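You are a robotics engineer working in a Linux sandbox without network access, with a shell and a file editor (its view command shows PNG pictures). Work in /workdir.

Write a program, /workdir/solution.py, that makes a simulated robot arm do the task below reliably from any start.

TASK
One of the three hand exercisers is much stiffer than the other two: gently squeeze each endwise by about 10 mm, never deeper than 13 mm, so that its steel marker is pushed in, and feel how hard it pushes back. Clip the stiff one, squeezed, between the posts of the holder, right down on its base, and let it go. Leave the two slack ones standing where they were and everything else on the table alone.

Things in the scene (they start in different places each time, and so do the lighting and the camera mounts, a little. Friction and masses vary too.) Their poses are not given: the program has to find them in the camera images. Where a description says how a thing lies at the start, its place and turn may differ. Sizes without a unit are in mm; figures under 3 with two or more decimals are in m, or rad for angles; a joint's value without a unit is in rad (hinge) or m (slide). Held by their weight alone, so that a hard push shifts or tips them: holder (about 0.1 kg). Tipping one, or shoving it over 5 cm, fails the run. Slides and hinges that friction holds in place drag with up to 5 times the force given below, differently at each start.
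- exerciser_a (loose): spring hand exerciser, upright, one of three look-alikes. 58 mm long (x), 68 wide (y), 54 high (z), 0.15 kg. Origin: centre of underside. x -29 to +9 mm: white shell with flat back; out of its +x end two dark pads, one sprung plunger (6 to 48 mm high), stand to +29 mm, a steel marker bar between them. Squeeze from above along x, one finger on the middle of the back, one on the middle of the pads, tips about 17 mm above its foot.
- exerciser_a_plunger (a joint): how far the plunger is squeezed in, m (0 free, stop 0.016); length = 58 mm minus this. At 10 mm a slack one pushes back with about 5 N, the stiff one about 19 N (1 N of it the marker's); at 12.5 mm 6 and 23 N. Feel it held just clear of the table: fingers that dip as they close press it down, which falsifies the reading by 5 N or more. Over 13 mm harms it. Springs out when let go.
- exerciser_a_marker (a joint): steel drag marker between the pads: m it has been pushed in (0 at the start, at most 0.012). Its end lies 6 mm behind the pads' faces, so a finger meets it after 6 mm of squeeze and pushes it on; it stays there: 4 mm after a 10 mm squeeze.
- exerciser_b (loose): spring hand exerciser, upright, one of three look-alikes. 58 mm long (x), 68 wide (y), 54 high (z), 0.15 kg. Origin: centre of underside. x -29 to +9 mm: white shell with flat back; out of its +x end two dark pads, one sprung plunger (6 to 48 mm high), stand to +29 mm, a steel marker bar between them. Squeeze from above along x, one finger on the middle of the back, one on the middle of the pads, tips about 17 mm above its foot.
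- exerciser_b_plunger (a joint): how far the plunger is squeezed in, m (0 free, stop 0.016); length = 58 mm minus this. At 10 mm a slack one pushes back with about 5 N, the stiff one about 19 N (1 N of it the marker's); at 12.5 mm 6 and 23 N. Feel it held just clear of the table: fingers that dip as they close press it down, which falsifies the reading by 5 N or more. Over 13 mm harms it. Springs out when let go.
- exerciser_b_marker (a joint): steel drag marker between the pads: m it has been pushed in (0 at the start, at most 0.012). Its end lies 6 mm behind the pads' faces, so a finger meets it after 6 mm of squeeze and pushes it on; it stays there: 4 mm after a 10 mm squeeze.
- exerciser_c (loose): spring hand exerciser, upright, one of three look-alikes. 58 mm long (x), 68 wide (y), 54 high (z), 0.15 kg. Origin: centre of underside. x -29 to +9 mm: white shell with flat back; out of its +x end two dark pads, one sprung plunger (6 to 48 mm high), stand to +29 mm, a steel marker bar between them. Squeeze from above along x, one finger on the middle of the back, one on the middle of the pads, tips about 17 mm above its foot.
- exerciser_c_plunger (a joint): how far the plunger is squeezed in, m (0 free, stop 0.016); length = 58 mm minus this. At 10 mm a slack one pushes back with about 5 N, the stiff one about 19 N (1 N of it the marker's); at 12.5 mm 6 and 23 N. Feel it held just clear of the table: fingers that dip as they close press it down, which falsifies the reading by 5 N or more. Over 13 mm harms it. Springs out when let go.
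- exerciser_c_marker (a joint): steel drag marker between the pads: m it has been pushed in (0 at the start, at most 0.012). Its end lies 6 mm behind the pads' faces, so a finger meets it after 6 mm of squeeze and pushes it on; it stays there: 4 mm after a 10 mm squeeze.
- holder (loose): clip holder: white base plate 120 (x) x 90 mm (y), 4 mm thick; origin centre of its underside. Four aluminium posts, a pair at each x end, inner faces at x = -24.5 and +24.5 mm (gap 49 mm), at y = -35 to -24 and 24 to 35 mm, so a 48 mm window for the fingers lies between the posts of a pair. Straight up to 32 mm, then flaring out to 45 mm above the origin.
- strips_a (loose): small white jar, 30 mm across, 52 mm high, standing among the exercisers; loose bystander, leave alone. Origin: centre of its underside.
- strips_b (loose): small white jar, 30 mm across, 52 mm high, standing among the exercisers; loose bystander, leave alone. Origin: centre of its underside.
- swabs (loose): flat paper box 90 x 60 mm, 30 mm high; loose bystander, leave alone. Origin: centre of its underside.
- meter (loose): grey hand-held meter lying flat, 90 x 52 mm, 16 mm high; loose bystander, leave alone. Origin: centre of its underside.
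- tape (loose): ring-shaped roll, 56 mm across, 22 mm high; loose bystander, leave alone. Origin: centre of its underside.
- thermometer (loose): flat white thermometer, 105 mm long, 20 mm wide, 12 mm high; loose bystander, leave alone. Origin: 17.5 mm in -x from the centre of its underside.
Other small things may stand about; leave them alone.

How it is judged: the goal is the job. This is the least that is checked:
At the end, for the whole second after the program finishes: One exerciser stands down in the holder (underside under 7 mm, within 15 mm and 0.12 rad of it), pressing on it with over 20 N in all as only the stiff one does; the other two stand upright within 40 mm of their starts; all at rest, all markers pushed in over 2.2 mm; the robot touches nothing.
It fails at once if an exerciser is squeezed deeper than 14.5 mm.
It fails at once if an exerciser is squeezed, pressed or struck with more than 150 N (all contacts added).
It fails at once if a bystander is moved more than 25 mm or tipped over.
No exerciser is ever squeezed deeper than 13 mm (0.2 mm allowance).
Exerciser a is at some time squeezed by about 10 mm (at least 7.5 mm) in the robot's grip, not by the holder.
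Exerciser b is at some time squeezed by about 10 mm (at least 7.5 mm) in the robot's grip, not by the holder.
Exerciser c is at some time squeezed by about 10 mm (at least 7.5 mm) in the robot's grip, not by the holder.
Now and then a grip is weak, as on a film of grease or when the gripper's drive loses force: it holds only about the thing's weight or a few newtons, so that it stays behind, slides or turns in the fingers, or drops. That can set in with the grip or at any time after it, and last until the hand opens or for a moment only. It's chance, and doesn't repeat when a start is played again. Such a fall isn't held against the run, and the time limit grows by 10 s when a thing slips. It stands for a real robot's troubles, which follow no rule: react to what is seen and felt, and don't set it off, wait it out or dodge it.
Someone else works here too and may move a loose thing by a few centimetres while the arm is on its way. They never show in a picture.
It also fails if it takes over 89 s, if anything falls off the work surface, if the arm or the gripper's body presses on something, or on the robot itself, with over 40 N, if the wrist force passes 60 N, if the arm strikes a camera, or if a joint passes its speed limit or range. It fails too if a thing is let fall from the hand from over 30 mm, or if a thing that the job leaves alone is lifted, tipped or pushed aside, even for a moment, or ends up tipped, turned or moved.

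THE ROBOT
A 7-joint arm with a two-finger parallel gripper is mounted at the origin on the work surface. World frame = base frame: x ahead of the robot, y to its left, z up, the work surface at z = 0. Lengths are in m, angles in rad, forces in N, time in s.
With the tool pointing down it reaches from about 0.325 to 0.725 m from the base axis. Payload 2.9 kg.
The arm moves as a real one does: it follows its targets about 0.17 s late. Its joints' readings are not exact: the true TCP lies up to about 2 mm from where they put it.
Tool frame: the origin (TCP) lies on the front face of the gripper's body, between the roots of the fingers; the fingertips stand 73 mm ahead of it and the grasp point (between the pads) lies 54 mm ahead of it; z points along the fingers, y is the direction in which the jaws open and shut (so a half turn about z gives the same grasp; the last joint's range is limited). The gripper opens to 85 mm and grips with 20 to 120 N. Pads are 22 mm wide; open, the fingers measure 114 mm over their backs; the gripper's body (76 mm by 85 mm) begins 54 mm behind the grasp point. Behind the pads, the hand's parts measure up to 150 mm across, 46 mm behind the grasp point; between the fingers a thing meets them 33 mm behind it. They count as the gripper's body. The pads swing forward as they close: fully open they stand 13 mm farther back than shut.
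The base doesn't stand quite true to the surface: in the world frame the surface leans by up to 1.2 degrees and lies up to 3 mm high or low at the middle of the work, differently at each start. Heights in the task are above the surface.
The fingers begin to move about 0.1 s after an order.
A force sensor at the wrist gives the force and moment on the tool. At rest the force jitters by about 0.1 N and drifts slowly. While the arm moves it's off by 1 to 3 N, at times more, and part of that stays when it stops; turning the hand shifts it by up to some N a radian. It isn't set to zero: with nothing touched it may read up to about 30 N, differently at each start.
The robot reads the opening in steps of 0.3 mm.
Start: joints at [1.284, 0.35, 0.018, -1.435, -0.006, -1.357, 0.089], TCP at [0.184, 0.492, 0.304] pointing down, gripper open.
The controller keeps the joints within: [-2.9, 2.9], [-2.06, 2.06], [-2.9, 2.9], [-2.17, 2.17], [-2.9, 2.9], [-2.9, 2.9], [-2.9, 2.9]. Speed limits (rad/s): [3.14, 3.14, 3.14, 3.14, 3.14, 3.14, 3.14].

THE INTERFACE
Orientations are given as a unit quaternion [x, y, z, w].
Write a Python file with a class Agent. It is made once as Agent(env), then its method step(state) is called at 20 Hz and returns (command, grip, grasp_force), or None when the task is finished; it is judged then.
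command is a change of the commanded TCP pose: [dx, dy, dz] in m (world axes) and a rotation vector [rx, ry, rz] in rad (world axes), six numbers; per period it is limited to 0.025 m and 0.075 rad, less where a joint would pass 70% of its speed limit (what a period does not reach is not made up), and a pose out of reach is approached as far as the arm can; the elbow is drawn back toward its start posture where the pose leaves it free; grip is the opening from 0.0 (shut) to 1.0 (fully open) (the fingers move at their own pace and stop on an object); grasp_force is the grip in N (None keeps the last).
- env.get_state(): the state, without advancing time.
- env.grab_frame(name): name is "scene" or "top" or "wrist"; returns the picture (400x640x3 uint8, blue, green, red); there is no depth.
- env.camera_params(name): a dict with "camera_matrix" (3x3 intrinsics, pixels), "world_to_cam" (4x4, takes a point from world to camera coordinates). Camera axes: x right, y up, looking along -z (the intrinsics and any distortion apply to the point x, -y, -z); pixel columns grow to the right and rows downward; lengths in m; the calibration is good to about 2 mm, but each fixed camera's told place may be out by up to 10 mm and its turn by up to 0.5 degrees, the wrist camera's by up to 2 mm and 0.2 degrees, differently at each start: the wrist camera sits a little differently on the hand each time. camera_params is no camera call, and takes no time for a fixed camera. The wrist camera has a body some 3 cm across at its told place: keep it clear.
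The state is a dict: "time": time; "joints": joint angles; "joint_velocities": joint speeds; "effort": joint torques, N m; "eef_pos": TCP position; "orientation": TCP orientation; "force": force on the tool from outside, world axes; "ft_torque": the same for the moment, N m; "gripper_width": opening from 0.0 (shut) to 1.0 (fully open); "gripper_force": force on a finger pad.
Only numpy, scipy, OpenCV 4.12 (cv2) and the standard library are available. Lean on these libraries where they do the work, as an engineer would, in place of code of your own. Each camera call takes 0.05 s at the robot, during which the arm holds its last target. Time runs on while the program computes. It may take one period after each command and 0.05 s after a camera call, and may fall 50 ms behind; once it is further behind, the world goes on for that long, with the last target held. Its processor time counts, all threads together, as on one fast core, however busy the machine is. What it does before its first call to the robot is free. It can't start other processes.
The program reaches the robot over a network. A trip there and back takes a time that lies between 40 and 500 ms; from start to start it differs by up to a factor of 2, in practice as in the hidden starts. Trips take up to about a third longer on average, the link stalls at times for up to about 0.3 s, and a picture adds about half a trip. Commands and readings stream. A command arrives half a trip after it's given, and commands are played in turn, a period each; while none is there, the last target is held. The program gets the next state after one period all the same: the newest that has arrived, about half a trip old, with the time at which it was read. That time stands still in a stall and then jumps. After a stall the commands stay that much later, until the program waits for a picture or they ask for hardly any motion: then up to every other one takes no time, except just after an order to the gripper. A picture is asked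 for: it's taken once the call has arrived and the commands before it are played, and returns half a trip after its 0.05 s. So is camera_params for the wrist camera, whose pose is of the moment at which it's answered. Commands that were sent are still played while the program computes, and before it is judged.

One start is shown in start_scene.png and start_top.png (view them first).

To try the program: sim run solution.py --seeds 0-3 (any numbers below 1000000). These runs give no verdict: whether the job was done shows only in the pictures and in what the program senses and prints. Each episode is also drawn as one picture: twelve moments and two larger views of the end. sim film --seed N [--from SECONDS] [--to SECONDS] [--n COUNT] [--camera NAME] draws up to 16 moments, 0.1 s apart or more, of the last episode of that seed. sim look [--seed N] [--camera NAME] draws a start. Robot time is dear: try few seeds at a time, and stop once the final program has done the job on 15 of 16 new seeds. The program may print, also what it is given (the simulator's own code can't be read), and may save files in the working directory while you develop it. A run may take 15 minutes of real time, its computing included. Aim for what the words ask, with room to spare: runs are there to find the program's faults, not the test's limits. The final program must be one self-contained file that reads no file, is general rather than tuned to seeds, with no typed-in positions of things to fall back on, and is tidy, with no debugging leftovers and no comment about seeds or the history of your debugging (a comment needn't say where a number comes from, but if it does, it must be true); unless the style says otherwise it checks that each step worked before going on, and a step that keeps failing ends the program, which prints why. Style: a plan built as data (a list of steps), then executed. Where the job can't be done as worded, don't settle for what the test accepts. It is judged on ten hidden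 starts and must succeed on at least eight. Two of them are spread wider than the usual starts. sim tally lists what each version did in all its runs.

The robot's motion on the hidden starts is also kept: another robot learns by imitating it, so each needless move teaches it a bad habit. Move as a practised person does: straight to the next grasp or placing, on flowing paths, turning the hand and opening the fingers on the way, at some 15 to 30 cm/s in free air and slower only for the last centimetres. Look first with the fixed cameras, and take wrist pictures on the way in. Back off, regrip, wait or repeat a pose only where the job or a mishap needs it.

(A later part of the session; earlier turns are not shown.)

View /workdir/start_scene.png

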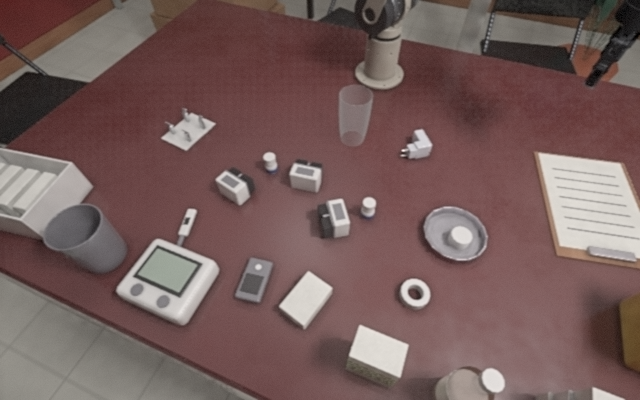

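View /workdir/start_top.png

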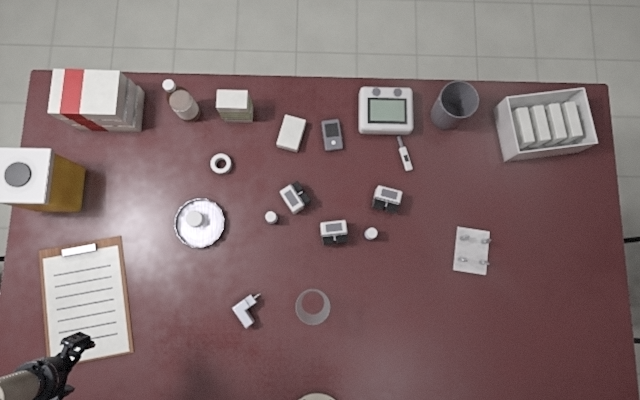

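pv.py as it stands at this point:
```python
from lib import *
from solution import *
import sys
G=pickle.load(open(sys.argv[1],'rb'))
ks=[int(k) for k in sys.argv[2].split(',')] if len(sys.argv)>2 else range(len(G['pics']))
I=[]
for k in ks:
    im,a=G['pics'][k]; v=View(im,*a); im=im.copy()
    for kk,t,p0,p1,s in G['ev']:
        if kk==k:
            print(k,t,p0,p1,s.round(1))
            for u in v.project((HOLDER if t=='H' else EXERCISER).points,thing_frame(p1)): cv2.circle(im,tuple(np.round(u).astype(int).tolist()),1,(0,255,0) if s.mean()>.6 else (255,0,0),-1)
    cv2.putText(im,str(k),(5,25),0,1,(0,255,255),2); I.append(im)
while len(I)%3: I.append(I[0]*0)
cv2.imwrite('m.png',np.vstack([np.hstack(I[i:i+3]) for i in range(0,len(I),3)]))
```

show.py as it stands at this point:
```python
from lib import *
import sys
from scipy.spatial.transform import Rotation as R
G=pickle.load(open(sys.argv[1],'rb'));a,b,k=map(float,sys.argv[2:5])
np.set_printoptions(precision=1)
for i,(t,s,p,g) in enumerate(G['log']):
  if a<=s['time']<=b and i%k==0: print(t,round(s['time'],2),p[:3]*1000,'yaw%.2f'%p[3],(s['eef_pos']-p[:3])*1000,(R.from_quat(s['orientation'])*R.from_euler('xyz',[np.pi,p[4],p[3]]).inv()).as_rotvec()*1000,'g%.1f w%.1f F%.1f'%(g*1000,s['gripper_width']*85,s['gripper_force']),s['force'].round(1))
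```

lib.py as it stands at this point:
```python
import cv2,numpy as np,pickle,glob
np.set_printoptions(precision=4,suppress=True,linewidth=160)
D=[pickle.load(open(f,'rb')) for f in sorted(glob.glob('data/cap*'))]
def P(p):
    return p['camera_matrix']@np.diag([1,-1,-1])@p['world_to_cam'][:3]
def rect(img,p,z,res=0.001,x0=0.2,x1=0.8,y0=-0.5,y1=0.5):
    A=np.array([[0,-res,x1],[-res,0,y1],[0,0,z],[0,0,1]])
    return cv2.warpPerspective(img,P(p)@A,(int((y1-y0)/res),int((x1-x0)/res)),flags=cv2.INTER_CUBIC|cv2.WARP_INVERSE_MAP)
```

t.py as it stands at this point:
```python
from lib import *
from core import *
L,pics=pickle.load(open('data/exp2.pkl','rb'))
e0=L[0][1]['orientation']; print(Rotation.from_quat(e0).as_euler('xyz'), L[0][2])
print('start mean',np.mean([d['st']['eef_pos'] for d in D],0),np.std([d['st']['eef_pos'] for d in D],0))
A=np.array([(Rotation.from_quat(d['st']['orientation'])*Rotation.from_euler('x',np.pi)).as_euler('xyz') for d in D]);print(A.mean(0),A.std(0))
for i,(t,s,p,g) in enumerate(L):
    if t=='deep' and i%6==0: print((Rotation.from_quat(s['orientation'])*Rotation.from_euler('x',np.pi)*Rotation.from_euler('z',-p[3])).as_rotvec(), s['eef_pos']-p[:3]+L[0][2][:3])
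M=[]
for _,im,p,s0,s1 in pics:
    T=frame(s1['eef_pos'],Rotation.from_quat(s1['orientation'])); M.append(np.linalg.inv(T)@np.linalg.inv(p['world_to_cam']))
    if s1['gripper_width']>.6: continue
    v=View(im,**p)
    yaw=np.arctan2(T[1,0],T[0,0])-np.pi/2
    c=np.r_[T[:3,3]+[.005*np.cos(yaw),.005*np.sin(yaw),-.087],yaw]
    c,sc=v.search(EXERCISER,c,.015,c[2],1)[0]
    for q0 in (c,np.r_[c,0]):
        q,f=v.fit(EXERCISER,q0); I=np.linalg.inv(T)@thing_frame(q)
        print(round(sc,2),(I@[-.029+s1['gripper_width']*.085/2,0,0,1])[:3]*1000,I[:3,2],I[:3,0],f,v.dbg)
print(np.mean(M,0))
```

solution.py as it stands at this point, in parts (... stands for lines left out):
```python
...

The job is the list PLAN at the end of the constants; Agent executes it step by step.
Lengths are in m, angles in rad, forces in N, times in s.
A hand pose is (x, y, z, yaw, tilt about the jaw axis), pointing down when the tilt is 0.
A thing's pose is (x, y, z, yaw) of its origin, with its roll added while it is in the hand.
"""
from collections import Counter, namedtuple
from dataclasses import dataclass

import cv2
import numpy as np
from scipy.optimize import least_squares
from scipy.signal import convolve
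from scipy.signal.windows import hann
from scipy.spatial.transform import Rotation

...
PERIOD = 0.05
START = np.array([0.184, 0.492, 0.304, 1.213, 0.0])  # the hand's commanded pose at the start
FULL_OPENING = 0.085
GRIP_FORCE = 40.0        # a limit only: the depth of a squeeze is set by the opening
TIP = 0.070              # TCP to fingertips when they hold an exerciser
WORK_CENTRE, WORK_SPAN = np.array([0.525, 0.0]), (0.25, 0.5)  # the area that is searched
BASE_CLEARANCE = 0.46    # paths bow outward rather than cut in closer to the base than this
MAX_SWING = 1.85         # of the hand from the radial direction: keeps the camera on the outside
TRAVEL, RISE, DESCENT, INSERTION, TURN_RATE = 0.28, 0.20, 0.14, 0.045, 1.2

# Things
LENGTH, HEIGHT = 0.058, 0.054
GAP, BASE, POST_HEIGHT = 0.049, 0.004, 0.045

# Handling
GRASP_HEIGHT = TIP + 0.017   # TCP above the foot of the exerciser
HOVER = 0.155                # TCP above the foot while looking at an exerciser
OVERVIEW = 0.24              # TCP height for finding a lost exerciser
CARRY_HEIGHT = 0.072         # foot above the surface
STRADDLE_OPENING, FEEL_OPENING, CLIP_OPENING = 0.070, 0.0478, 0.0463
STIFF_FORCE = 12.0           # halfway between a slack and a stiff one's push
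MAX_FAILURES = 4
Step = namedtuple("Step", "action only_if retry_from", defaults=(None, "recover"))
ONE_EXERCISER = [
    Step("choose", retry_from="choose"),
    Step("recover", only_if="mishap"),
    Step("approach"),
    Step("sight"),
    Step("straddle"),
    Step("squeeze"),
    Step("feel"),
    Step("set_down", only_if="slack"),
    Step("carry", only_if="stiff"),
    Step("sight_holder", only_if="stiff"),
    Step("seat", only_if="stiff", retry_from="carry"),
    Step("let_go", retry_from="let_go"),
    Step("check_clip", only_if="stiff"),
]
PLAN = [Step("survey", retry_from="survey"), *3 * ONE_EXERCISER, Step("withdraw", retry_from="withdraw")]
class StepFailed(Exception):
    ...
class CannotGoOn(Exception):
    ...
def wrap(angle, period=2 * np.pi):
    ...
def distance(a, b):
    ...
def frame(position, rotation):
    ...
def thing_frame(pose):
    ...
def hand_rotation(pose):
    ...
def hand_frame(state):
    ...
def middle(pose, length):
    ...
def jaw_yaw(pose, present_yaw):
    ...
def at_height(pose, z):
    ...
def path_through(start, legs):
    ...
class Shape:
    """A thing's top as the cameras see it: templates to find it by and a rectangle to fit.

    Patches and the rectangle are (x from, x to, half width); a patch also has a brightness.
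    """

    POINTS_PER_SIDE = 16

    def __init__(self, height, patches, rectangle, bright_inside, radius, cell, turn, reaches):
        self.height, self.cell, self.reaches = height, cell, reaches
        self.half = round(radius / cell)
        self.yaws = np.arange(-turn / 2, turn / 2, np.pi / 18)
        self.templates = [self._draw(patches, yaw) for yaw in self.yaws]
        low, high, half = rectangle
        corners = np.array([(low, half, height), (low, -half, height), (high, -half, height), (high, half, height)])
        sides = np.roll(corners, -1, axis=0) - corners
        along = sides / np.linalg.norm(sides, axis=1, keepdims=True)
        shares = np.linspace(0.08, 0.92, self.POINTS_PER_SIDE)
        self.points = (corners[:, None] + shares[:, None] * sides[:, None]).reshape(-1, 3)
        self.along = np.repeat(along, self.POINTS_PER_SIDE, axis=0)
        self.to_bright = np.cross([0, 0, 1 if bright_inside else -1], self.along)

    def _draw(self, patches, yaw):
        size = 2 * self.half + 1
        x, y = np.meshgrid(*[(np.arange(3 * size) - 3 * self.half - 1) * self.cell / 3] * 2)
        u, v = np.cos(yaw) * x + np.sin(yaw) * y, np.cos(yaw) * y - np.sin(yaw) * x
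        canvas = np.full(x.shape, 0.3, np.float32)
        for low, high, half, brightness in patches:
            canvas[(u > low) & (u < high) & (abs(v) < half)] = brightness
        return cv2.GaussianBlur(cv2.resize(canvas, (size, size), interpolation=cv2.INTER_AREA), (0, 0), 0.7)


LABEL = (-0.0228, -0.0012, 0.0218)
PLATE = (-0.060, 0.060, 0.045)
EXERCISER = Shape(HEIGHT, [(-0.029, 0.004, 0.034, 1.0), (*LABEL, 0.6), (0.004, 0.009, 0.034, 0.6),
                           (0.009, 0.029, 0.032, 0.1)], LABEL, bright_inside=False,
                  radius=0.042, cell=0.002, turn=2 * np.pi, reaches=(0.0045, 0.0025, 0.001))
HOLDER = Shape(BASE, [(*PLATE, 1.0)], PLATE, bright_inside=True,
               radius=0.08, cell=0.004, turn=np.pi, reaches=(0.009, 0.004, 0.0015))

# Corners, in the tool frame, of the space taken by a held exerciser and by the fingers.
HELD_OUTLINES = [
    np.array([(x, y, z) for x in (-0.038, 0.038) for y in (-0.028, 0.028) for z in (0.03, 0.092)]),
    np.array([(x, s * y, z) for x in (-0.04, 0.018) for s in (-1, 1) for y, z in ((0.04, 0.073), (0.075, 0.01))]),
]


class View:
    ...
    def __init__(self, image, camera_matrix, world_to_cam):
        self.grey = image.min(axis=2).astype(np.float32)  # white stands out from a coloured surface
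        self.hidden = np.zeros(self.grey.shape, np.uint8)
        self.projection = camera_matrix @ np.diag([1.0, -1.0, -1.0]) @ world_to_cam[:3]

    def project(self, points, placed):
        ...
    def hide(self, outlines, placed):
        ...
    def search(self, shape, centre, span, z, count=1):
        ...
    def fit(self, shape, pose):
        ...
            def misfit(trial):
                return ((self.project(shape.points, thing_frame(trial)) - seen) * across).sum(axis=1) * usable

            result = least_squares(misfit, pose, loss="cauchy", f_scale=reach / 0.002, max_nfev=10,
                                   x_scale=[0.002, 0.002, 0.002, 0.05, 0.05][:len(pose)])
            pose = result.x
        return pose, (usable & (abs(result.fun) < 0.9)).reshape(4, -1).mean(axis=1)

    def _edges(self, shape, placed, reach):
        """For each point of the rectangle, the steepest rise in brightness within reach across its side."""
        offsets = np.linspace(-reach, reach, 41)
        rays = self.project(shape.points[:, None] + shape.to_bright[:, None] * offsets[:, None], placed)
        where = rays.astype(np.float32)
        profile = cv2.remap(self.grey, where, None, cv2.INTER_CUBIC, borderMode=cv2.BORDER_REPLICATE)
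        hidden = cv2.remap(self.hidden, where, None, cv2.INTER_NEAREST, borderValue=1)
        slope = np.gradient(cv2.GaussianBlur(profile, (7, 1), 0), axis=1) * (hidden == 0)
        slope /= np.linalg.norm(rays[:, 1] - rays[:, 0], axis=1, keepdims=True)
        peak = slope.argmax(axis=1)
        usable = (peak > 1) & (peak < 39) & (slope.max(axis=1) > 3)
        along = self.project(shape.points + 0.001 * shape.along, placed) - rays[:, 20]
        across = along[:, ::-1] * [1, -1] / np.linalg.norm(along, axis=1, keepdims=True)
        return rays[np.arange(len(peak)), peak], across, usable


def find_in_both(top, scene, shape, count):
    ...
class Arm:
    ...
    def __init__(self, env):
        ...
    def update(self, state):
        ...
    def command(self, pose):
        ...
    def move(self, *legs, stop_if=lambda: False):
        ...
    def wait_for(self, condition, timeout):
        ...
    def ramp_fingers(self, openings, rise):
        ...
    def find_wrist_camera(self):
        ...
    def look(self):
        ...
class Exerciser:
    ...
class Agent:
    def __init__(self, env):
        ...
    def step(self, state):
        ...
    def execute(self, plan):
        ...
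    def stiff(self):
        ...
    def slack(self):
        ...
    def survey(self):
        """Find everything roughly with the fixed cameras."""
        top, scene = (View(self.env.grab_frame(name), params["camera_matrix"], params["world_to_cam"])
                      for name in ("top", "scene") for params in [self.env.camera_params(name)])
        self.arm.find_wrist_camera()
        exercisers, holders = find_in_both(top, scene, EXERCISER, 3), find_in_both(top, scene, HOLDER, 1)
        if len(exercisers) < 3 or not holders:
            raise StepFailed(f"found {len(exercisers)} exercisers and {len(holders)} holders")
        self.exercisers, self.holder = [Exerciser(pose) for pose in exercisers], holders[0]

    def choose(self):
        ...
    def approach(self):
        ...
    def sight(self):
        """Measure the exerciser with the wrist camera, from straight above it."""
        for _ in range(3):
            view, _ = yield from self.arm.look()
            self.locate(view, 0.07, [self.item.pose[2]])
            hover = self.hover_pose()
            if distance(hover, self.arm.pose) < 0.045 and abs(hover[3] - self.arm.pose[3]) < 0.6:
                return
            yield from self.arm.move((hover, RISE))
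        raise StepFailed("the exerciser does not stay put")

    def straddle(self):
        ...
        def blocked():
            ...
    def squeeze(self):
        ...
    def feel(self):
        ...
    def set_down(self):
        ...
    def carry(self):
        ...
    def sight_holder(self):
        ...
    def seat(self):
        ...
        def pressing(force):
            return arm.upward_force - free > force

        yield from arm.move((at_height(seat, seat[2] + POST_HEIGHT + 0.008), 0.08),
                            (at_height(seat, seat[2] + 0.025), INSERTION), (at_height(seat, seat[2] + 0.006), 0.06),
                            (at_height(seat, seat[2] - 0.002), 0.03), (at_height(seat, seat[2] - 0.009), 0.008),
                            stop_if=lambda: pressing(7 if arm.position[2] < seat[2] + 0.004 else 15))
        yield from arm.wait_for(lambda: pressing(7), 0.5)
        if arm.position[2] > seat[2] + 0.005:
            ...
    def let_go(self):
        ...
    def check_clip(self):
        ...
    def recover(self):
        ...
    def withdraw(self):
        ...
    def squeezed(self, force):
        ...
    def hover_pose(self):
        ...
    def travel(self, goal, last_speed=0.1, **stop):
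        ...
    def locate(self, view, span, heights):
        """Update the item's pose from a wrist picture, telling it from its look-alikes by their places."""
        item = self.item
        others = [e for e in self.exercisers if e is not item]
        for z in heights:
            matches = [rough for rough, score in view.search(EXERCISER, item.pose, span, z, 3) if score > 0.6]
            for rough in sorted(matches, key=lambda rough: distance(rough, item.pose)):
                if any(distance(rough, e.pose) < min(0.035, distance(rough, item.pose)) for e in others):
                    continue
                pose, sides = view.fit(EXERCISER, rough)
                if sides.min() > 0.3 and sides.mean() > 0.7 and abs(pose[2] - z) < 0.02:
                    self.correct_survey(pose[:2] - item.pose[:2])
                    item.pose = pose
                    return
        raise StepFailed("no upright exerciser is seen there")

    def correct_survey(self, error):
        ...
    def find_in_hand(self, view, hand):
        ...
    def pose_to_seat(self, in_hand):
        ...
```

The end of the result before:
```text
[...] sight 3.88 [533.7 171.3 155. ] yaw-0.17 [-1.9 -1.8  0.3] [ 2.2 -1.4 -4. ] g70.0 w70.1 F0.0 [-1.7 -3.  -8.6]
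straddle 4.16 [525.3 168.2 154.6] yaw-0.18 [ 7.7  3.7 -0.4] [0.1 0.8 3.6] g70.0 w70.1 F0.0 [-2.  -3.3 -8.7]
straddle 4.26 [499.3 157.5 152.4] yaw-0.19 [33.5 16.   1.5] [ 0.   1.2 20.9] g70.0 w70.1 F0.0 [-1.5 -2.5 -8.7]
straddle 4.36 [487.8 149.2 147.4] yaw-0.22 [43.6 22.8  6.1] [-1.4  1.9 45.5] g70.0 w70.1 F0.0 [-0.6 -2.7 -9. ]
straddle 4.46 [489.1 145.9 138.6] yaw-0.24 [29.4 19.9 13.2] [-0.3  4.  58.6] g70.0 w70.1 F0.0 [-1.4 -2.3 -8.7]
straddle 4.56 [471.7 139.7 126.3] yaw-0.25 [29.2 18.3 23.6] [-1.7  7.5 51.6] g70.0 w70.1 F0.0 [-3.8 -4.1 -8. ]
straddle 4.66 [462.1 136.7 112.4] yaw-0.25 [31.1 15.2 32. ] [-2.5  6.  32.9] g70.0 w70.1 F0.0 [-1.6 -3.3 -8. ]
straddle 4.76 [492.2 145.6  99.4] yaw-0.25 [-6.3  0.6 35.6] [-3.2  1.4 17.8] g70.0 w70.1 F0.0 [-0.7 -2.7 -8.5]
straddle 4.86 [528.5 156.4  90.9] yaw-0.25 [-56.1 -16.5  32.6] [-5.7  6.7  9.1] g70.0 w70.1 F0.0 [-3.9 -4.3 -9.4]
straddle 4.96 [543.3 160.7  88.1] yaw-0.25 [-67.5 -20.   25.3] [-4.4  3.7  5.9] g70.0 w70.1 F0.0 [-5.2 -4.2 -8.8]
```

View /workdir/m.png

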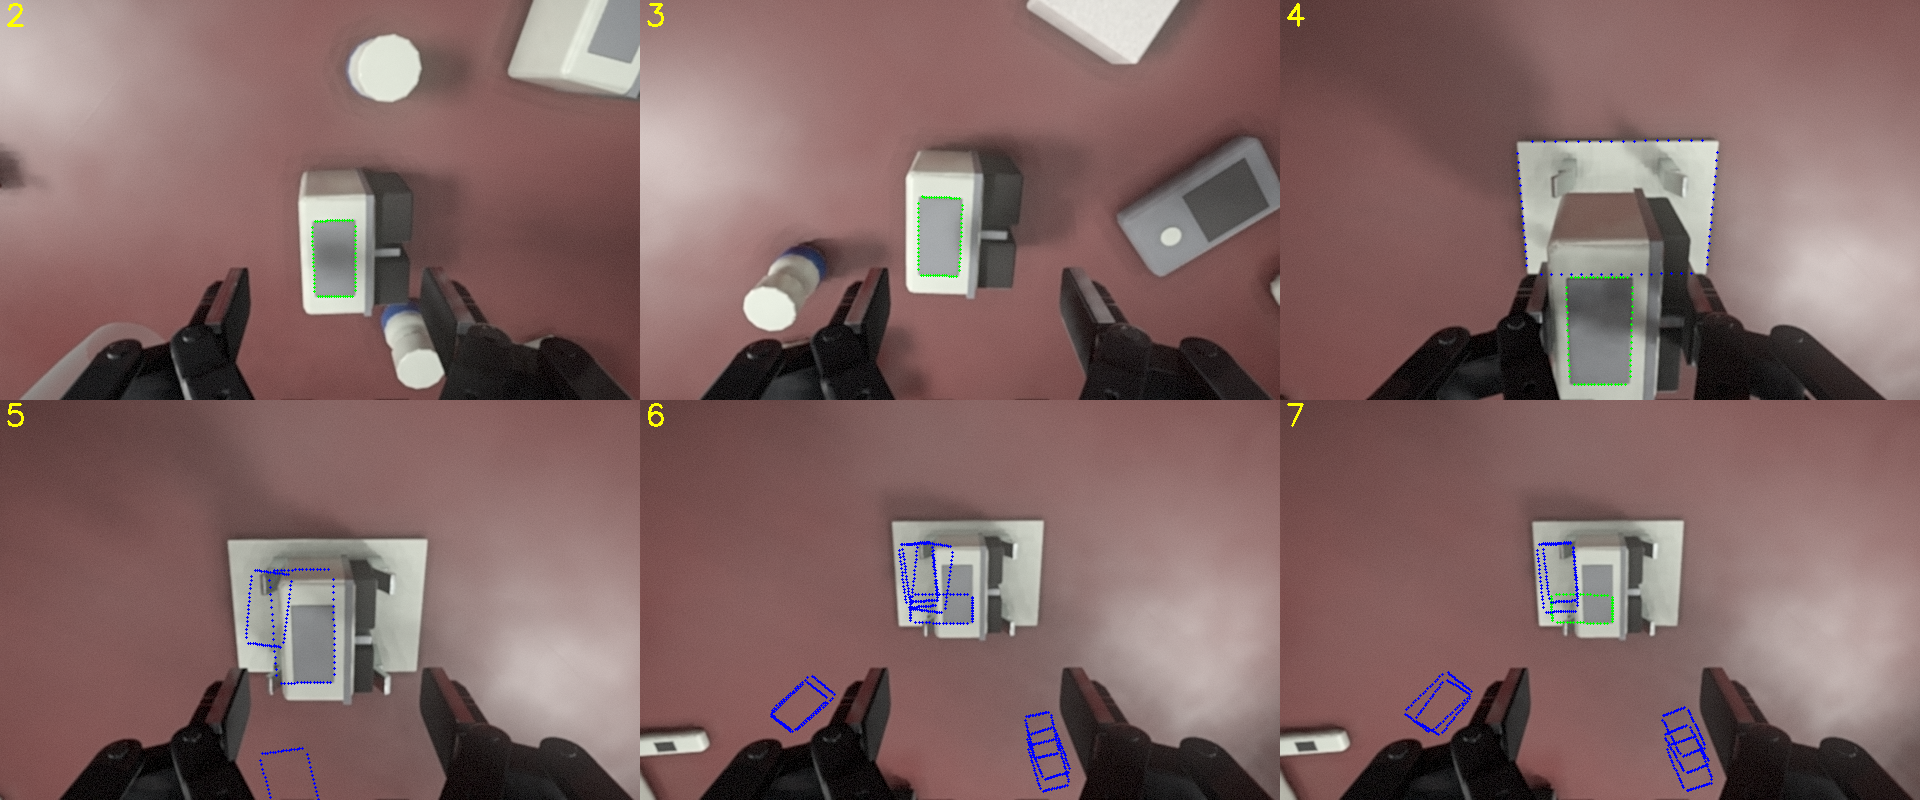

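```bash
cd /workdir; python3 pv.py data/run_203809049.pkl 2,3,4,5,6,7; sim film --seed 2 --from 2.9 --to 4.5 --n 12 --camera wrist
```

View /workdir/m.png

```text
2 E [ 0.5457  0.1633  0.     -1.7453] [ 0.5443  0.161   0.0009 -1.8184] [1. 1. 1. 1.]
3 E [ 0.5859  0.1607  0.     -2.0944] [ 0.5848  0.1587 -0.0018 -2.0657] [0.9 1.  1.  1. ]
4 E [ 0.5848  0.1607 -0.0018 -2.0944] [ 0.5844  0.1594  0.0008 -2.0679] [1. 1. 1. 1.]
5 E [ 0.6304  0.1634  0.     -2.2689] [ 0.6297  0.1617 -0.0003 -2.1858] [0.9 1.  1.  1. ]
6 E [ 0.6317  0.1617 -0.0003 -2.0944] [ 0.6293  0.1606  0.0021 -2.1876] [0.8 1.  1.  1. ]
7 E [ 0.6613  0.1666  0.     -2.2689] [ 0.6594  0.1669  0.0004 -2.3425] [1. 1. 1. 1.]
picture: /workdir/pics/part_0_2.png
```

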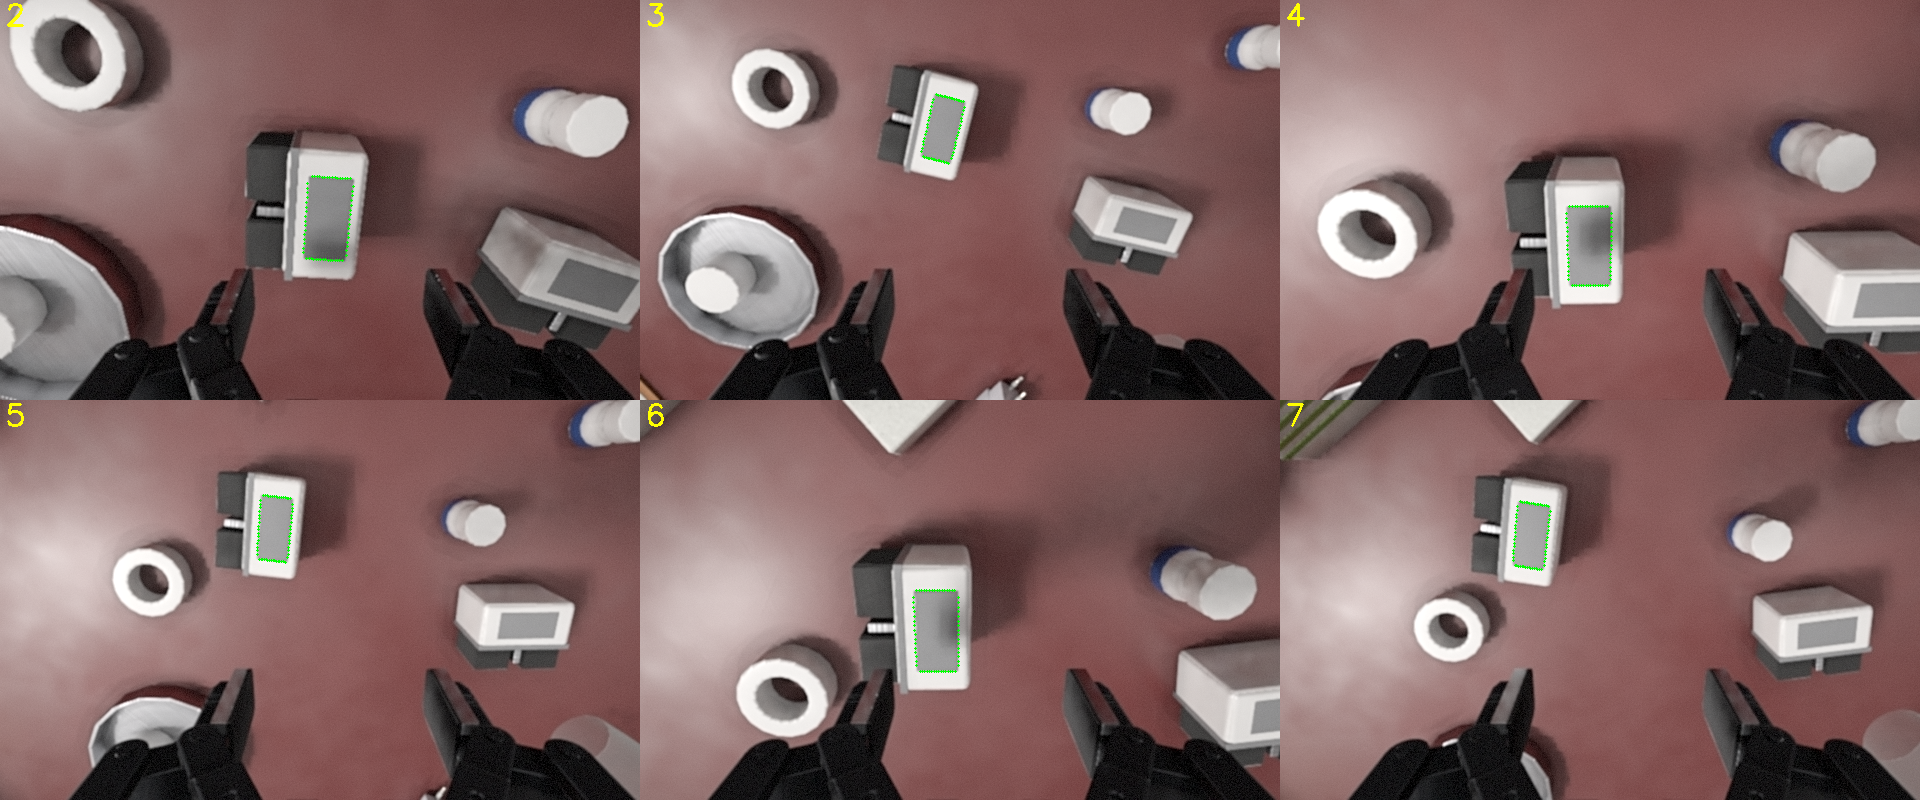

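```bash
cd /workdir; python3 show.py data/run_203809049.pkl 5 13 5
```

View /workdir/pics/part_0_2.png

```text
straddle 5.11 [544.3 161.   87.9] yaw-0.25 [-31.1  -8.    9.4] [ 0.2 -0.1 10.1] g70.0 w70.1 F0.2 [-1.4 -3.7 -9.8]
squeeze 5.36 [544.3 161.   87.9] yaw-0.25 [-2.1 -2.6  1.2] [ 0.8 -1.5  1.6] g59.0 w70.1 F0.1 [-2.  -3.  -8.8]
squeeze 5.61 [544.3 161.   89.4] yaw-0.25 [-0.6  0.6 -1.3] [ 0.3 -0.6  3.2] g53.4 w58.4 F0.0 [-1.9 -3.2 -9.1]
squeeze 5.86 [544.3 161.   90.9] yaw-0.25 [-0.3  0.9 -3.5] [-1.   2.1  2.7] g47.8 w52.7 F0.0 [-2.  -3.4 -8.7]
squeeze 6.11 [544.3 161.   97.9] yaw-0.25 [ 0.7  0.2 -8.4] [-0.6  0.9  0.6] g47.8 w47.8 F0.1 [-1.9 -2.9 -9.3]
squeeze 6.36 [544.3 161.   97.9] yaw-0.25 [ 0.8  0.1 -1.3] [ 0.6 -1.5  0.1] g47.8 w47.8 F0.1 [-2.  -3.1 -9.3]
squeeze 6.61 [544.3 161.   97.9] yaw-0.25 [ 0.1 -0.3 -0.2] [ 0.1 -0.3 -0.1] g47.8 w47.8 F0.0 [-1.9 -3.3 -9.3]
squeeze 6.86 [544.3 161.   97.9] yaw-0.25 [-0.2 -0.3 -0.1] [-0.2  0.4 -0.1] g47.8 w47.8 F0.0 [-1.7 -3.2 -9.1]
squeeze 7.11 [544.3 161.   97.9] yaw-0.25 [-0.4 -0.3 -0.1] [-0.3  1.  -0. ] g47.8 w47.8 F0.0 [-1.7 -3.2 -9. ]
let_go 7.36 [544.3 161.   97.9] yaw-0.25 [-0.5 -0.4 -0.1] [-0.5  1.6 -0.1] g56.8 w47.8 F0.0 [-1.9 -3.1 -9. ]
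let_go 7.61 [544.3 161.   97.9] yaw-0.25 [-0.3 -0.3 -0.1] [-0.2  0.7 -0.1] g70.0 w58.1 F0.0 [-1.7 -3.1 -8.8]
let_go 7.86 [511.2 151.2 113.5] yaw-0.25 [ 32.6   9.5 -15.7] [-0.1  0.2 -0. ] g70.0 w70.1 F0.0 [-1.8 -3.2 -9. ]
let_go 8.11 [449.3 132.9 159.5] yaw-0.25 [ 69.1  17.3 -49.4] [-2.1  1.1 -2.4] g70.0 w70.1 F0.0 [ 0.3 -2.8 -8.2]
let_go 8.36 [479.1 141.6 206.9] yaw-0.25 [-18.   -7.3 -53.5] [-2.9 -2.2  1.5] g70.0 w70.1 F0.0 [-3.4 -4.  -9. ]
let_go 8.61 [540.8 159.8 238.6] yaw-0.25 [-69.9 -21.  -39. ] [ 0.4  0.8 -0.1] g70.0 w70.1 F0.0 [-2.3 -4.  -9.2]
let_go 8.86 [543.9 160.7 240. ] yaw-0.25 [-14.7  -4.6  -4.2] [ 2.7 -7.6  0.2] g70.0 w70.1 F0.0 [-1.1 -3.1 -8.4]
approach 9.11 [542.7 160.3 239.7] yaw-0.25 [-1.1 -0.5  1.4] [ 1.3 -3.   1.1] g70.0 w70.1 F0.0 [-1.9 -3.  -8.9]
approach 9.53 [491.5 140.1 211.4] yaw-0.35 [51.6 20.  28.1] [ -0.1  -0.1 102. ] g70.0 w70.1 F0.0 [-0.  -3.  -7.4]
approach 9.78 [508.3 138.2 166. ] yaw-0.49 [-3.1  6.4 50. ] [ -5.8   6.5 160.5] g70.0 w70.1 F0.0 [-4.5 -3.6 -8.5]
approach 10.03 [582.2 158.  153.3] yaw-0.49 [-71.8 -18.4  22.8] [-3.4  0.4 32.5] g70.0 w70.1 F0.0 [-2.7 -2.4 -7.1]
sight 10.28 [584.8 158.7 153.2] yaw-0.49 [-18.1  -4.7   1.8] [-0.1 -0.5  0.3] g70.0 w70.1 F0.0 [-0.6 -2.9 -9.3]
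straddle 10.53 [581.1 157.7 153. ] yaw-0.49 [ 2.5 -1.6 -0. ] [-0.3  0.2 -4.3] g70.0 w70.1 F0.0 [-2.1 -3.1 -9.2]
straddle 10.97 [517.3 141.  139.2] yaw-0.50 [63.9 18.  12. ] [-0.   2.3  3.5] g70.0 w70.1 F0.0 [-0.7 -2.1 -9. ]
straddle 11.22 [488.  133.2 105.5] yaw-0.50 [42.8  9.6 33.9] [-5.2  3.   2.1] g70.0 w70.1 F0.0 [-1.4 -2.8 -7.7]
straddle 11.47 [583.  159.1  88. ] yaw-0.50 [-91.1 -25.2  24.6] [-5.4  6.7  3.2] g70.0 w70.1 F0.0 [-4.9 -4.3 -7.8]
straddle 11.72 [584.4 159.4  87.8] yaw-0.50 [-20.3  -5.6   4. ] [ 0.1 -2.1 -2.6] g70.0 w70.1 F0.0 [-0.2 -1.8 -8.8]
straddle 11.97 [584.4 159.4  87.8] yaw-0.50 [-6.1 -4.3  1.3] [-0.1 -0.2 -2.9] g70.0 w70.1 F0.1 [-2.1 -3.  -8.6]
straddle 12.22 [584.4 159.4  87.8] yaw-0.50 [-6.3  0.9  1.2] [ 0.2 -0.2  4.9] g70.0 w70.1 F0.0 [-1.5 -3.4 -8.8]
straddle 12.47 [584.4 159.4  87.8] yaw-0.50 [-5.6 -0.8  1.1] [ 0.  -0.3  1.7] g70.0 w70.1 F0.0 [-2.  -3.3 -8.9]
straddle 12.72 [584.4 159.4  87.8] yaw-0.50 [-5.1 -1.6  0.9] [ 0.  -0.2  0.1] g70.0 w70.1 F0.0 [-2.  -3.2 -8.9]
straddle 12.97 [584.4 159.4  87.8] yaw-0.50 [-4.8 -1.6  0.9] [ 0.2 -0.4 -0.3] g70.0 w70.1 F0.0 [-2.  -3.2 -8.8]
```

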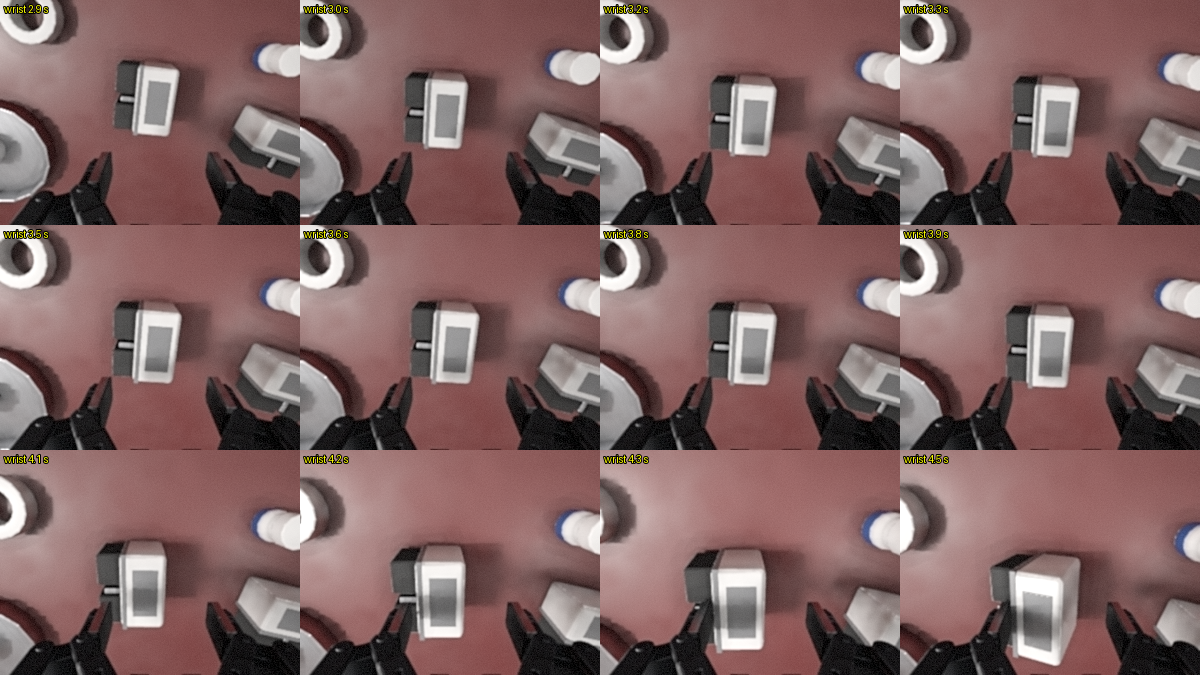

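```bash
cd /workdir; python3 - <<'E'
s=open('solution.py').read()
def rep(a,b):
    global s
    assert s.count(a)==1,a
    s=s.replace(a,b)
rep('''    def __init__(self, height, patches, rectangle, bright_inside, radius, cell, turn, reaches):
        self.height, self.cell, self.reaches = height, cell, reaches
''','''    def __init__(self, height, patches, rectangle, bright_inside, reaches, cell, turn, radius, background):
        self.height, self.cell, self.reaches, self.background = height, cell, reaches, background
''')
rep("np.full(x.shape, 0.3, np.float32)","np.full(x.shape, self.background, np.float32)")
a=s.index("EXERCISER = Shape(");b=s.index("# Corners, in the tool")
s=s[:a]+'''EXERCISER_TOP = dict(height=HEIGHT, rectangle=LABEL, bright_inside=False, reaches=(0.0045, 0.0025, 0.001),
                     patches=[(-0.029, 0.004, 0.034, 1.0), (*LABEL, 0.6), (0.004, 0.009, 0.034, 0.6),
                              (0.009, 0.029, 0.032, 0.1)], cell=0.002, turn=2 * np.pi)
EXERCISER = Shape(**EXERCISER_TOP, radius=0.042, background=0.3)
EXERCISER_ON_PLATE = Shape(**EXERCISER_TOP, radius=0.028, background=0.8)
HOLDER = Shape(height=BASE, rectangle=PLATE, bright_inside=True, reaches=(0.009, 0.004, 0.0015),
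               patches=[(*PLATE, 1.0)], cell=0.004, turn=np.pi, radius=0.08, background=0.3)

# Points on an exerciser's pads and on the marker bar between them, in view even when it is squeezed.
PAD_POINTS = np.array([(x, s * y, 0.048) for x in (0.014, 0.016, 0.018) for y in (0.01, 0.017, 0.024) for s in (-1, 1)])
MARKER_POINTS = np.array([(x, 0.0, 0.046) for x in (0.014, 0.016, 0.018)])

'''+s[b:]
rep('''        self.grey = image.min(axis=2).astype(np.float32)  # white stands out from a coloured surface
''','''        self.image = cv2.GaussianBlur(image.astype(np.float32), (0, 0), 0.6)
        self.grey = self.image.min(axis=2)  # white stands out from a coloured surface
''')
rep("slope.max(axis=1) > 3","slope.max(axis=1) > 4")
rep('''    def _edges(self''','''    def right_way_round(self, pose):
        """An exerciser's pose, or that pose turned about the label, whichever puts the pads where they are seen."""
        def evidence(trial):
            pads, marker = (cv2.remap(self.image, self.project(points, thing_frame(trial))[None].astype(np.float32),
                                      None, cv2.INTER_LINEAR, borderMode=cv2.BORDER_REPLICATE)[0]
                            for points in (PAD_POINTS, MARKER_POINTS))
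            # The pads are dark and, unlike a shadow, colourless; the marker is brighter than they are.
            return np.median(marker) - np.median(pads) - np.median(pads.max(axis=1) + 2 * np.ptp(pads, axis=1))

        turned = np.r_[(thing_frame(pose) @ [LABEL[0] + LABEL[1], 0, 0, 1])[:3], wrap(pose[3] + np.pi)]
        self.dbg = (evidence(pose), evidence(turned))
        return max(pose, turned, key=evidence)

    def _edges(self''')
rep('''        for z in heights:
            matches = [rough for rough, score in view.search(EXERCISER, item.pose, span, z, 3) if score > 0.6]
''','''        for z, shape in product(heights, (EXERCISER, EXERCISER_ON_PLATE)):
            matches = [rough for rough, score in view.search(shape, item.pose, span, z, 3) if score > 0.6]
''')
rep('''                    self.correct_survey(pose''','''                    pose = view.right_way_round(pose)
                    self.correct_survey(pose''')
rep("from dataclasses import dataclass\n","from dataclasses import dataclass\nfrom itertools import product\n")
rep("< 0.045 and abs(hover[3] - self.arm.pose[3]) < 0.6","< 0.03 and abs(hover[3] - self.arm.pose[3]) < 0.4")
rep('''(at_height(seat, seat[2] - 0.002), 0.03), (at_height(seat, seat[2] - 0.009), 0.008),
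                            stop_if=lambda: pressing(7 if arm.position[2] < seat[2] + 0.004 else 15))
        yield from arm.wait_for(lambda: pressing(7), 0.5)
''','''(at_height(seat, seat[2]), 0.025), (at_height(seat, seat[2] - 0.008), 0.007),
                            stop_if=lambda: pressing(5 if arm.position[2] < seat[2] + 0.004 else 15))
        yield from arm.wait_for(lambda: pressing(5), 0.5)
        yield arm.command(at_height(arm.pose, max(arm.pose[2], arm.position[2] - 0.002)))
''')
rep("0.28, 0.20, 0.14, 0.045","0.28, 0.20, 0.12, 0.045")
rep("[Exerciser(pose) for pose in exercisers], holders[0]","[Exerciser(top.right_way_round(pose)) for pose in exercisers], holders[0]")
open('solution.py','w').write(s)
E
cat > t.py <<'E'
from lib import *
from solution import *
import time
for d in D:
    t=time.process_time()
    top,sc=View(d['top'][0],**d['top'][1]),View(d['scene'][0],**d['scene'][1])
    E=find_in_both(top,sc,EXERCISER,3);H=find_in_both(top,sc,HOLDER,1);t=time.process_time()-t
    o=[]
    for e in E: top.right_way_round(e);o.append(np.round(top.dbg).astype(int).tolist())
    print(len(E),len(H),o,H[0][:2],round(t,2))
for f in glob.glob('data/run*'):
    G=pickle.load(open(f,'rb'))
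    for k,(im,a) in enumerate(G['pics']):
        ev=[e for e in G['ev'] if e[0]==k]
        if not ev or len(ev[0][2])==5: continue
        v=View(im,*a);c=ev[0][2]
        if k>4 and '3030' in f: c=np.array([.42,-.38,.008])
        o=[]
        for sh in (EXERCISER,EXERCISER_ON_PLATE):
            t=time.process_time();m=v.search(sh,c,.07,c[2],2);t=time.process_time()-t
            p,s=v.fit(sh,m[0][0]);q=v.right_way_round(p)
            o+=[round(m[0][1],2),round(m[1][1],2),s.mean().round(2),np.round(v.dbg),q,round(t,3)]
        print(f[-8:],k,*o)
E
python3 t.py
```

```text
3 1 [[-11, -154], [-221, -166], [8, -170]] [0.5917 0.3893] 0.98
3 1 [[-37, -170], [-178, -122], [59, -198]] [0.5623 0.2747] 0.93
3 1 [[-208, -160], [-5, -178], [-31, -200]] [ 0.5063 -0.256 ] 0.94
3 1 [[-11, -160], [-22, -180], [-27, -163]] [ 0.4143 -0.3707] 1.04
3 1 [[-19, -163], [-101, -74], [-65, -148]] [ 0.481  -0.4027] 0.95
3 1 [[-112, -204], [-140, -133], [-2, -167]] [ 0.5743 -0.3973] 1.0
3 1 [[-31, -199], [-46, -237], [-121, 28]] [ 0.561 -0.324] 0.91
3 1 [[-157, -76], [-145, -200], [-30, -153]] [0.433 0.292] 1.23
3 1 [[2, -176], [-9, -182], [-39, -188]] [ 0.4077 -0.364 ] 1.21
3 1 [[-100, -25], [10, -154], [-154, -52]] [ 0.413 -0.252] 1.02
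3 1 [[-117, -26], [-145, -222], [6, -208]] [0.537  0.2827] 1.25
3 1 [[-109, -184], [-139, -17], [-50, -166]] [0.453  0.2613] 0.89
3 1 [[-148, -105], [43, -201], [11, -118]] [ 0.4943 -0.2387] 0.89
3 1 [[-92, -176], [-217, -74], [-196, -177]] [0.5237 0.2773] 0.91
3 1 [[7, -179], [-175, -89], [22, -210]] [ 0.509 -0.344] 0.88
3 1 [[-122, 8], [-130, -80], [-36, -197]] [ 0.4983 -0.372 ] 0.9
3 1 [[-127, -76], [-76, -178], [15, -173]] [ 0.4077 -0.2893] 0.92
3 1 [[-41, -187], [-39, -168], [-72, -156]] [ 0.4797 -0.3093] 0.86
3 1 [[0, -142], [-96, -214], [-13, -163]] [ 0.5743 -0.2867] 0.88
3 1 [[-47, -120], [-170, -121], [-192, -99]] [ 0.5823 -0.3347] 0.87
9049.pkl 2 0.86 0.55 1.0 [-162.   23.] [0.5503 0.1843 0.0014 1.3227] 0.008 0.86 0.82 1.0 [-162.   23.] [0.5503 0.1843 0.0014 1.3231] 0.008
9049.pkl 3 0.91 0.47 1.0 [-148.   54.] [ 0.5962  0.1798 -0.0015  1.0755] 0.008 0.83 0.8 0.98 [-148.   55.] [ 0.5962  0.1798 -0.0015  1.0771] 0.007
9049.pkl 4 0.85 0.55 1.0 [-224.   53.] [0.5959 0.1805 0.0009 1.0717] 0.009 0.82 0.8 0.0 [ -30. -242.] [ 0.5328  0.2307 -0.0018  1.3963] 0.01
9049.pkl 5 0.89 0.46 0.98 [-164.   77.] [ 0.6435  0.1812 -0.      0.955 ] 0.008 0.83 0.79 0.98 [-164.   77.] [0.6435 0.1812 0.0001 0.9574] 0.008
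9049.pkl 6 0.85 0.5 0.97 [-209.   67.] [0.6432 0.1801 0.0022 0.9535] 0.008 0.8 0.78 0.0 [-231. -126.] [ 0.5957  0.2017 -0.0003  0.    ] 0.007
9049.pkl 7 0.9 0.69 1.0 [-156.   90.] [0.6762 0.1839 0.0011 0.7966] 0.008 0.83 0.76 1.0 [-156.   90.] [0.6762 0.1839 0.0009 0.7963] 0.008
9049.pkl 8 0.84 0.66 0.91 [-184.   94.] [0.676  0.1835 0.0015 0.7934] 0.01 0.87 0.77 0.0 [-188. -224.] [ 0.7274  0.1089  0.0004 -2.9671] 0.01
9049.pkl 9 0.86 0.65 1.0 [-174.   91.] [0.6977 0.1881 0.0017 0.4892] 0.009 0.88 0.82 0.0 [-138. -223.] [ 0.7252  0.1104  0.     -3.1416] 0.008
9049.pkl 10 0.79 0.62 1.0 [-192.   99.] [0.6981 0.1868 0.0042 0.4874] 0.01 0.85 0.78 0.0 [-168. -214.] [0.7485 0.1309 0.0013 1.5708] 0.009
6831.pkl 2 0.92 0.55 1.0 [  -3. -236.] [ 0.493   0.0327  0.0017 -0.493 ] 0.009 0.82 0.77 1.0 [  -3. -236.] [ 0.4929  0.0327  0.0017 -0.493 ] 0.009
6831.pkl 3 0.94 0.6 1.0 [  11. -224.] [ 0.4832  0.0398  0.0003 -0.5183] 0.01 0.83 0.8 0.0 [-234. -234.] [ 0.4169  0.0647  0.     -1.5708] 0.009
6831.pkl 4 0.94 0.6 1.0 [  -4. -229.] [ 0.4834  0.0393  0.0016 -0.5077] 0.008 0.82 0.79 1.0 [  -4. -229.] [ 0.4834  0.0393  0.0017 -0.508 ] 0.009
6831.pkl 5 0.93 0.58 1.0 [  19. -232.] [ 0.4454  0.063   0.0005 -0.332 ] 0.008 0.84 0.81 1.0 [-232.   19.] [ 0.4453  0.063   0.0004 -0.334 ] 0.008
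6831.pkl 6 0.92 0.57 1.0 [  17. -236.] [ 0.4459  0.0613  0.0022 -0.3383] 0.009 0.83 0.83 1.0 [  17. -236.] [ 0.4459  0.0613  0.0022 -0.3383] 0.009
6831.pkl 7 0.93 0.56 1.0 [ -21. -227.] [ 0.6554  0.0717 -0.0011 -0.7432] 0.01 0.82 0.82 0.0 [-230. -291.] [ 0.6189  0.0113  0.     -1.5708] 0.007
6831.pkl 8 0.92 0.53 1.0 [   8. -231.] [ 0.6681  0.087  -0.0038 -0.4581] 0.008 0.81 0.77 1.0 [   8. -231.] [ 0.6682  0.087  -0.0036 -0.4573] 0.008
6831.pkl 9 0.91 0.54 1.0 [  18. -224.] [ 0.6679  0.0855 -0.0015 -0.463 ] 0.008 0.81 0.79 0.0 [-205. -255.] [ 0.624   0.019  -0.0036 -1.5708] 0.007
6831.pkl 10 0.91 0.61 1.0 [-207.    3.] [ 0.7108  0.1035 -0.004  -0.011 ] 0.008 0.97 0.79 1.0 [   3. -207.] [ 0.7108  0.1035 -0.004  -0.011 ] 0.008
6831.pkl 11 0.87 0.61 1.0 [-199.    2.] [ 0.7109  0.1019 -0.0021 -0.0127] 0.007 0.96 0.81 1.0 [   2. -198.] [ 0.7108  0.1019 -0.002  -0.0146] 0.008
6831.pkl 12 0.88 0.61 1.0 [-194.  -11.] [ 0.7358  0.1098 -0.0048  0.1145] 0.008 0.93 0.8 1.0 [ -11. -194.] [ 0.7358  0.1098 -0.0047  0.1162] 0.007
6831.pkl 13 0.77 0.61 0.91 [-197.  -13.] [ 0.7358  0.1086 -0.0035  0.1108] 0.008 0.84 0.76 0.34 [-186. -187.] [  4.3724 -32.4454   0.0598  -0.1469] 0.007
7710.pkl 2 0.93 0.55 1.0 [  -1. -233.] [ 0.4919  0.0317  0.0007 -0.4917] 0.01 0.83 0.76 1.0 [  -1. -233.] [ 0.4919  0.0317  0.0008 -0.4931] 0.007
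7710.pkl 3 0.93 0.52 1.0 [   0. -221.] [ 0.6554  0.0717 -0.0012 -0.7401] 0.008 0.82 0.82 0.0 [-224. -186.] [0.6298 0.0262 0.     1.5708] 0.008
7710.pkl 5 0.68 0.62 0.39 [-199. -156.] [ 0.4407 -0.3999 -0.0005  3.03  ] 0.008 0.88 0.87 0.0 [ -34. -192.] [ 0.474 -0.31   0.008 -0.   ] 0.008
7710.pkl 6 0.7 0.65 0.39 [-179. -137.] [ 0.4462 -0.3903 -0.0477  3.0322] 0.008 0.81 0.81 0.39 [-180. -137.] [ 0.4461 -0.3905 -0.0464  3.0334] 0.007
7710.pkl 7 0.7 0.64 0.38 [-186. -148.] [ 0.4454 -0.3915 -0.0407  3.0418] 0.007 0.81 0.8 0.8 [-115. -116.] [ 1.1905  0.7515 -6.6098 -0.351 ] 0.007
7710.pkl 8 0.7 0.65 0.39 [-183. -144.] [ 0.4458 -0.3907 -0.0452  3.0269] 0.008 0.81 0.81 0.39 [-188. -161.] [ 0.4443 -0.3928 -0.0316  3.0229] 0.008
7710.pkl 9 0.7 0.65 0.34 [-200. -152.] [ 0.4387 -0.4018  0.0199  3.0096] 0.008 0.81 0.8 0.36 [-199. -153.] [ 0.4405 -0.3989  0.0031  3.0156] 0.012
```

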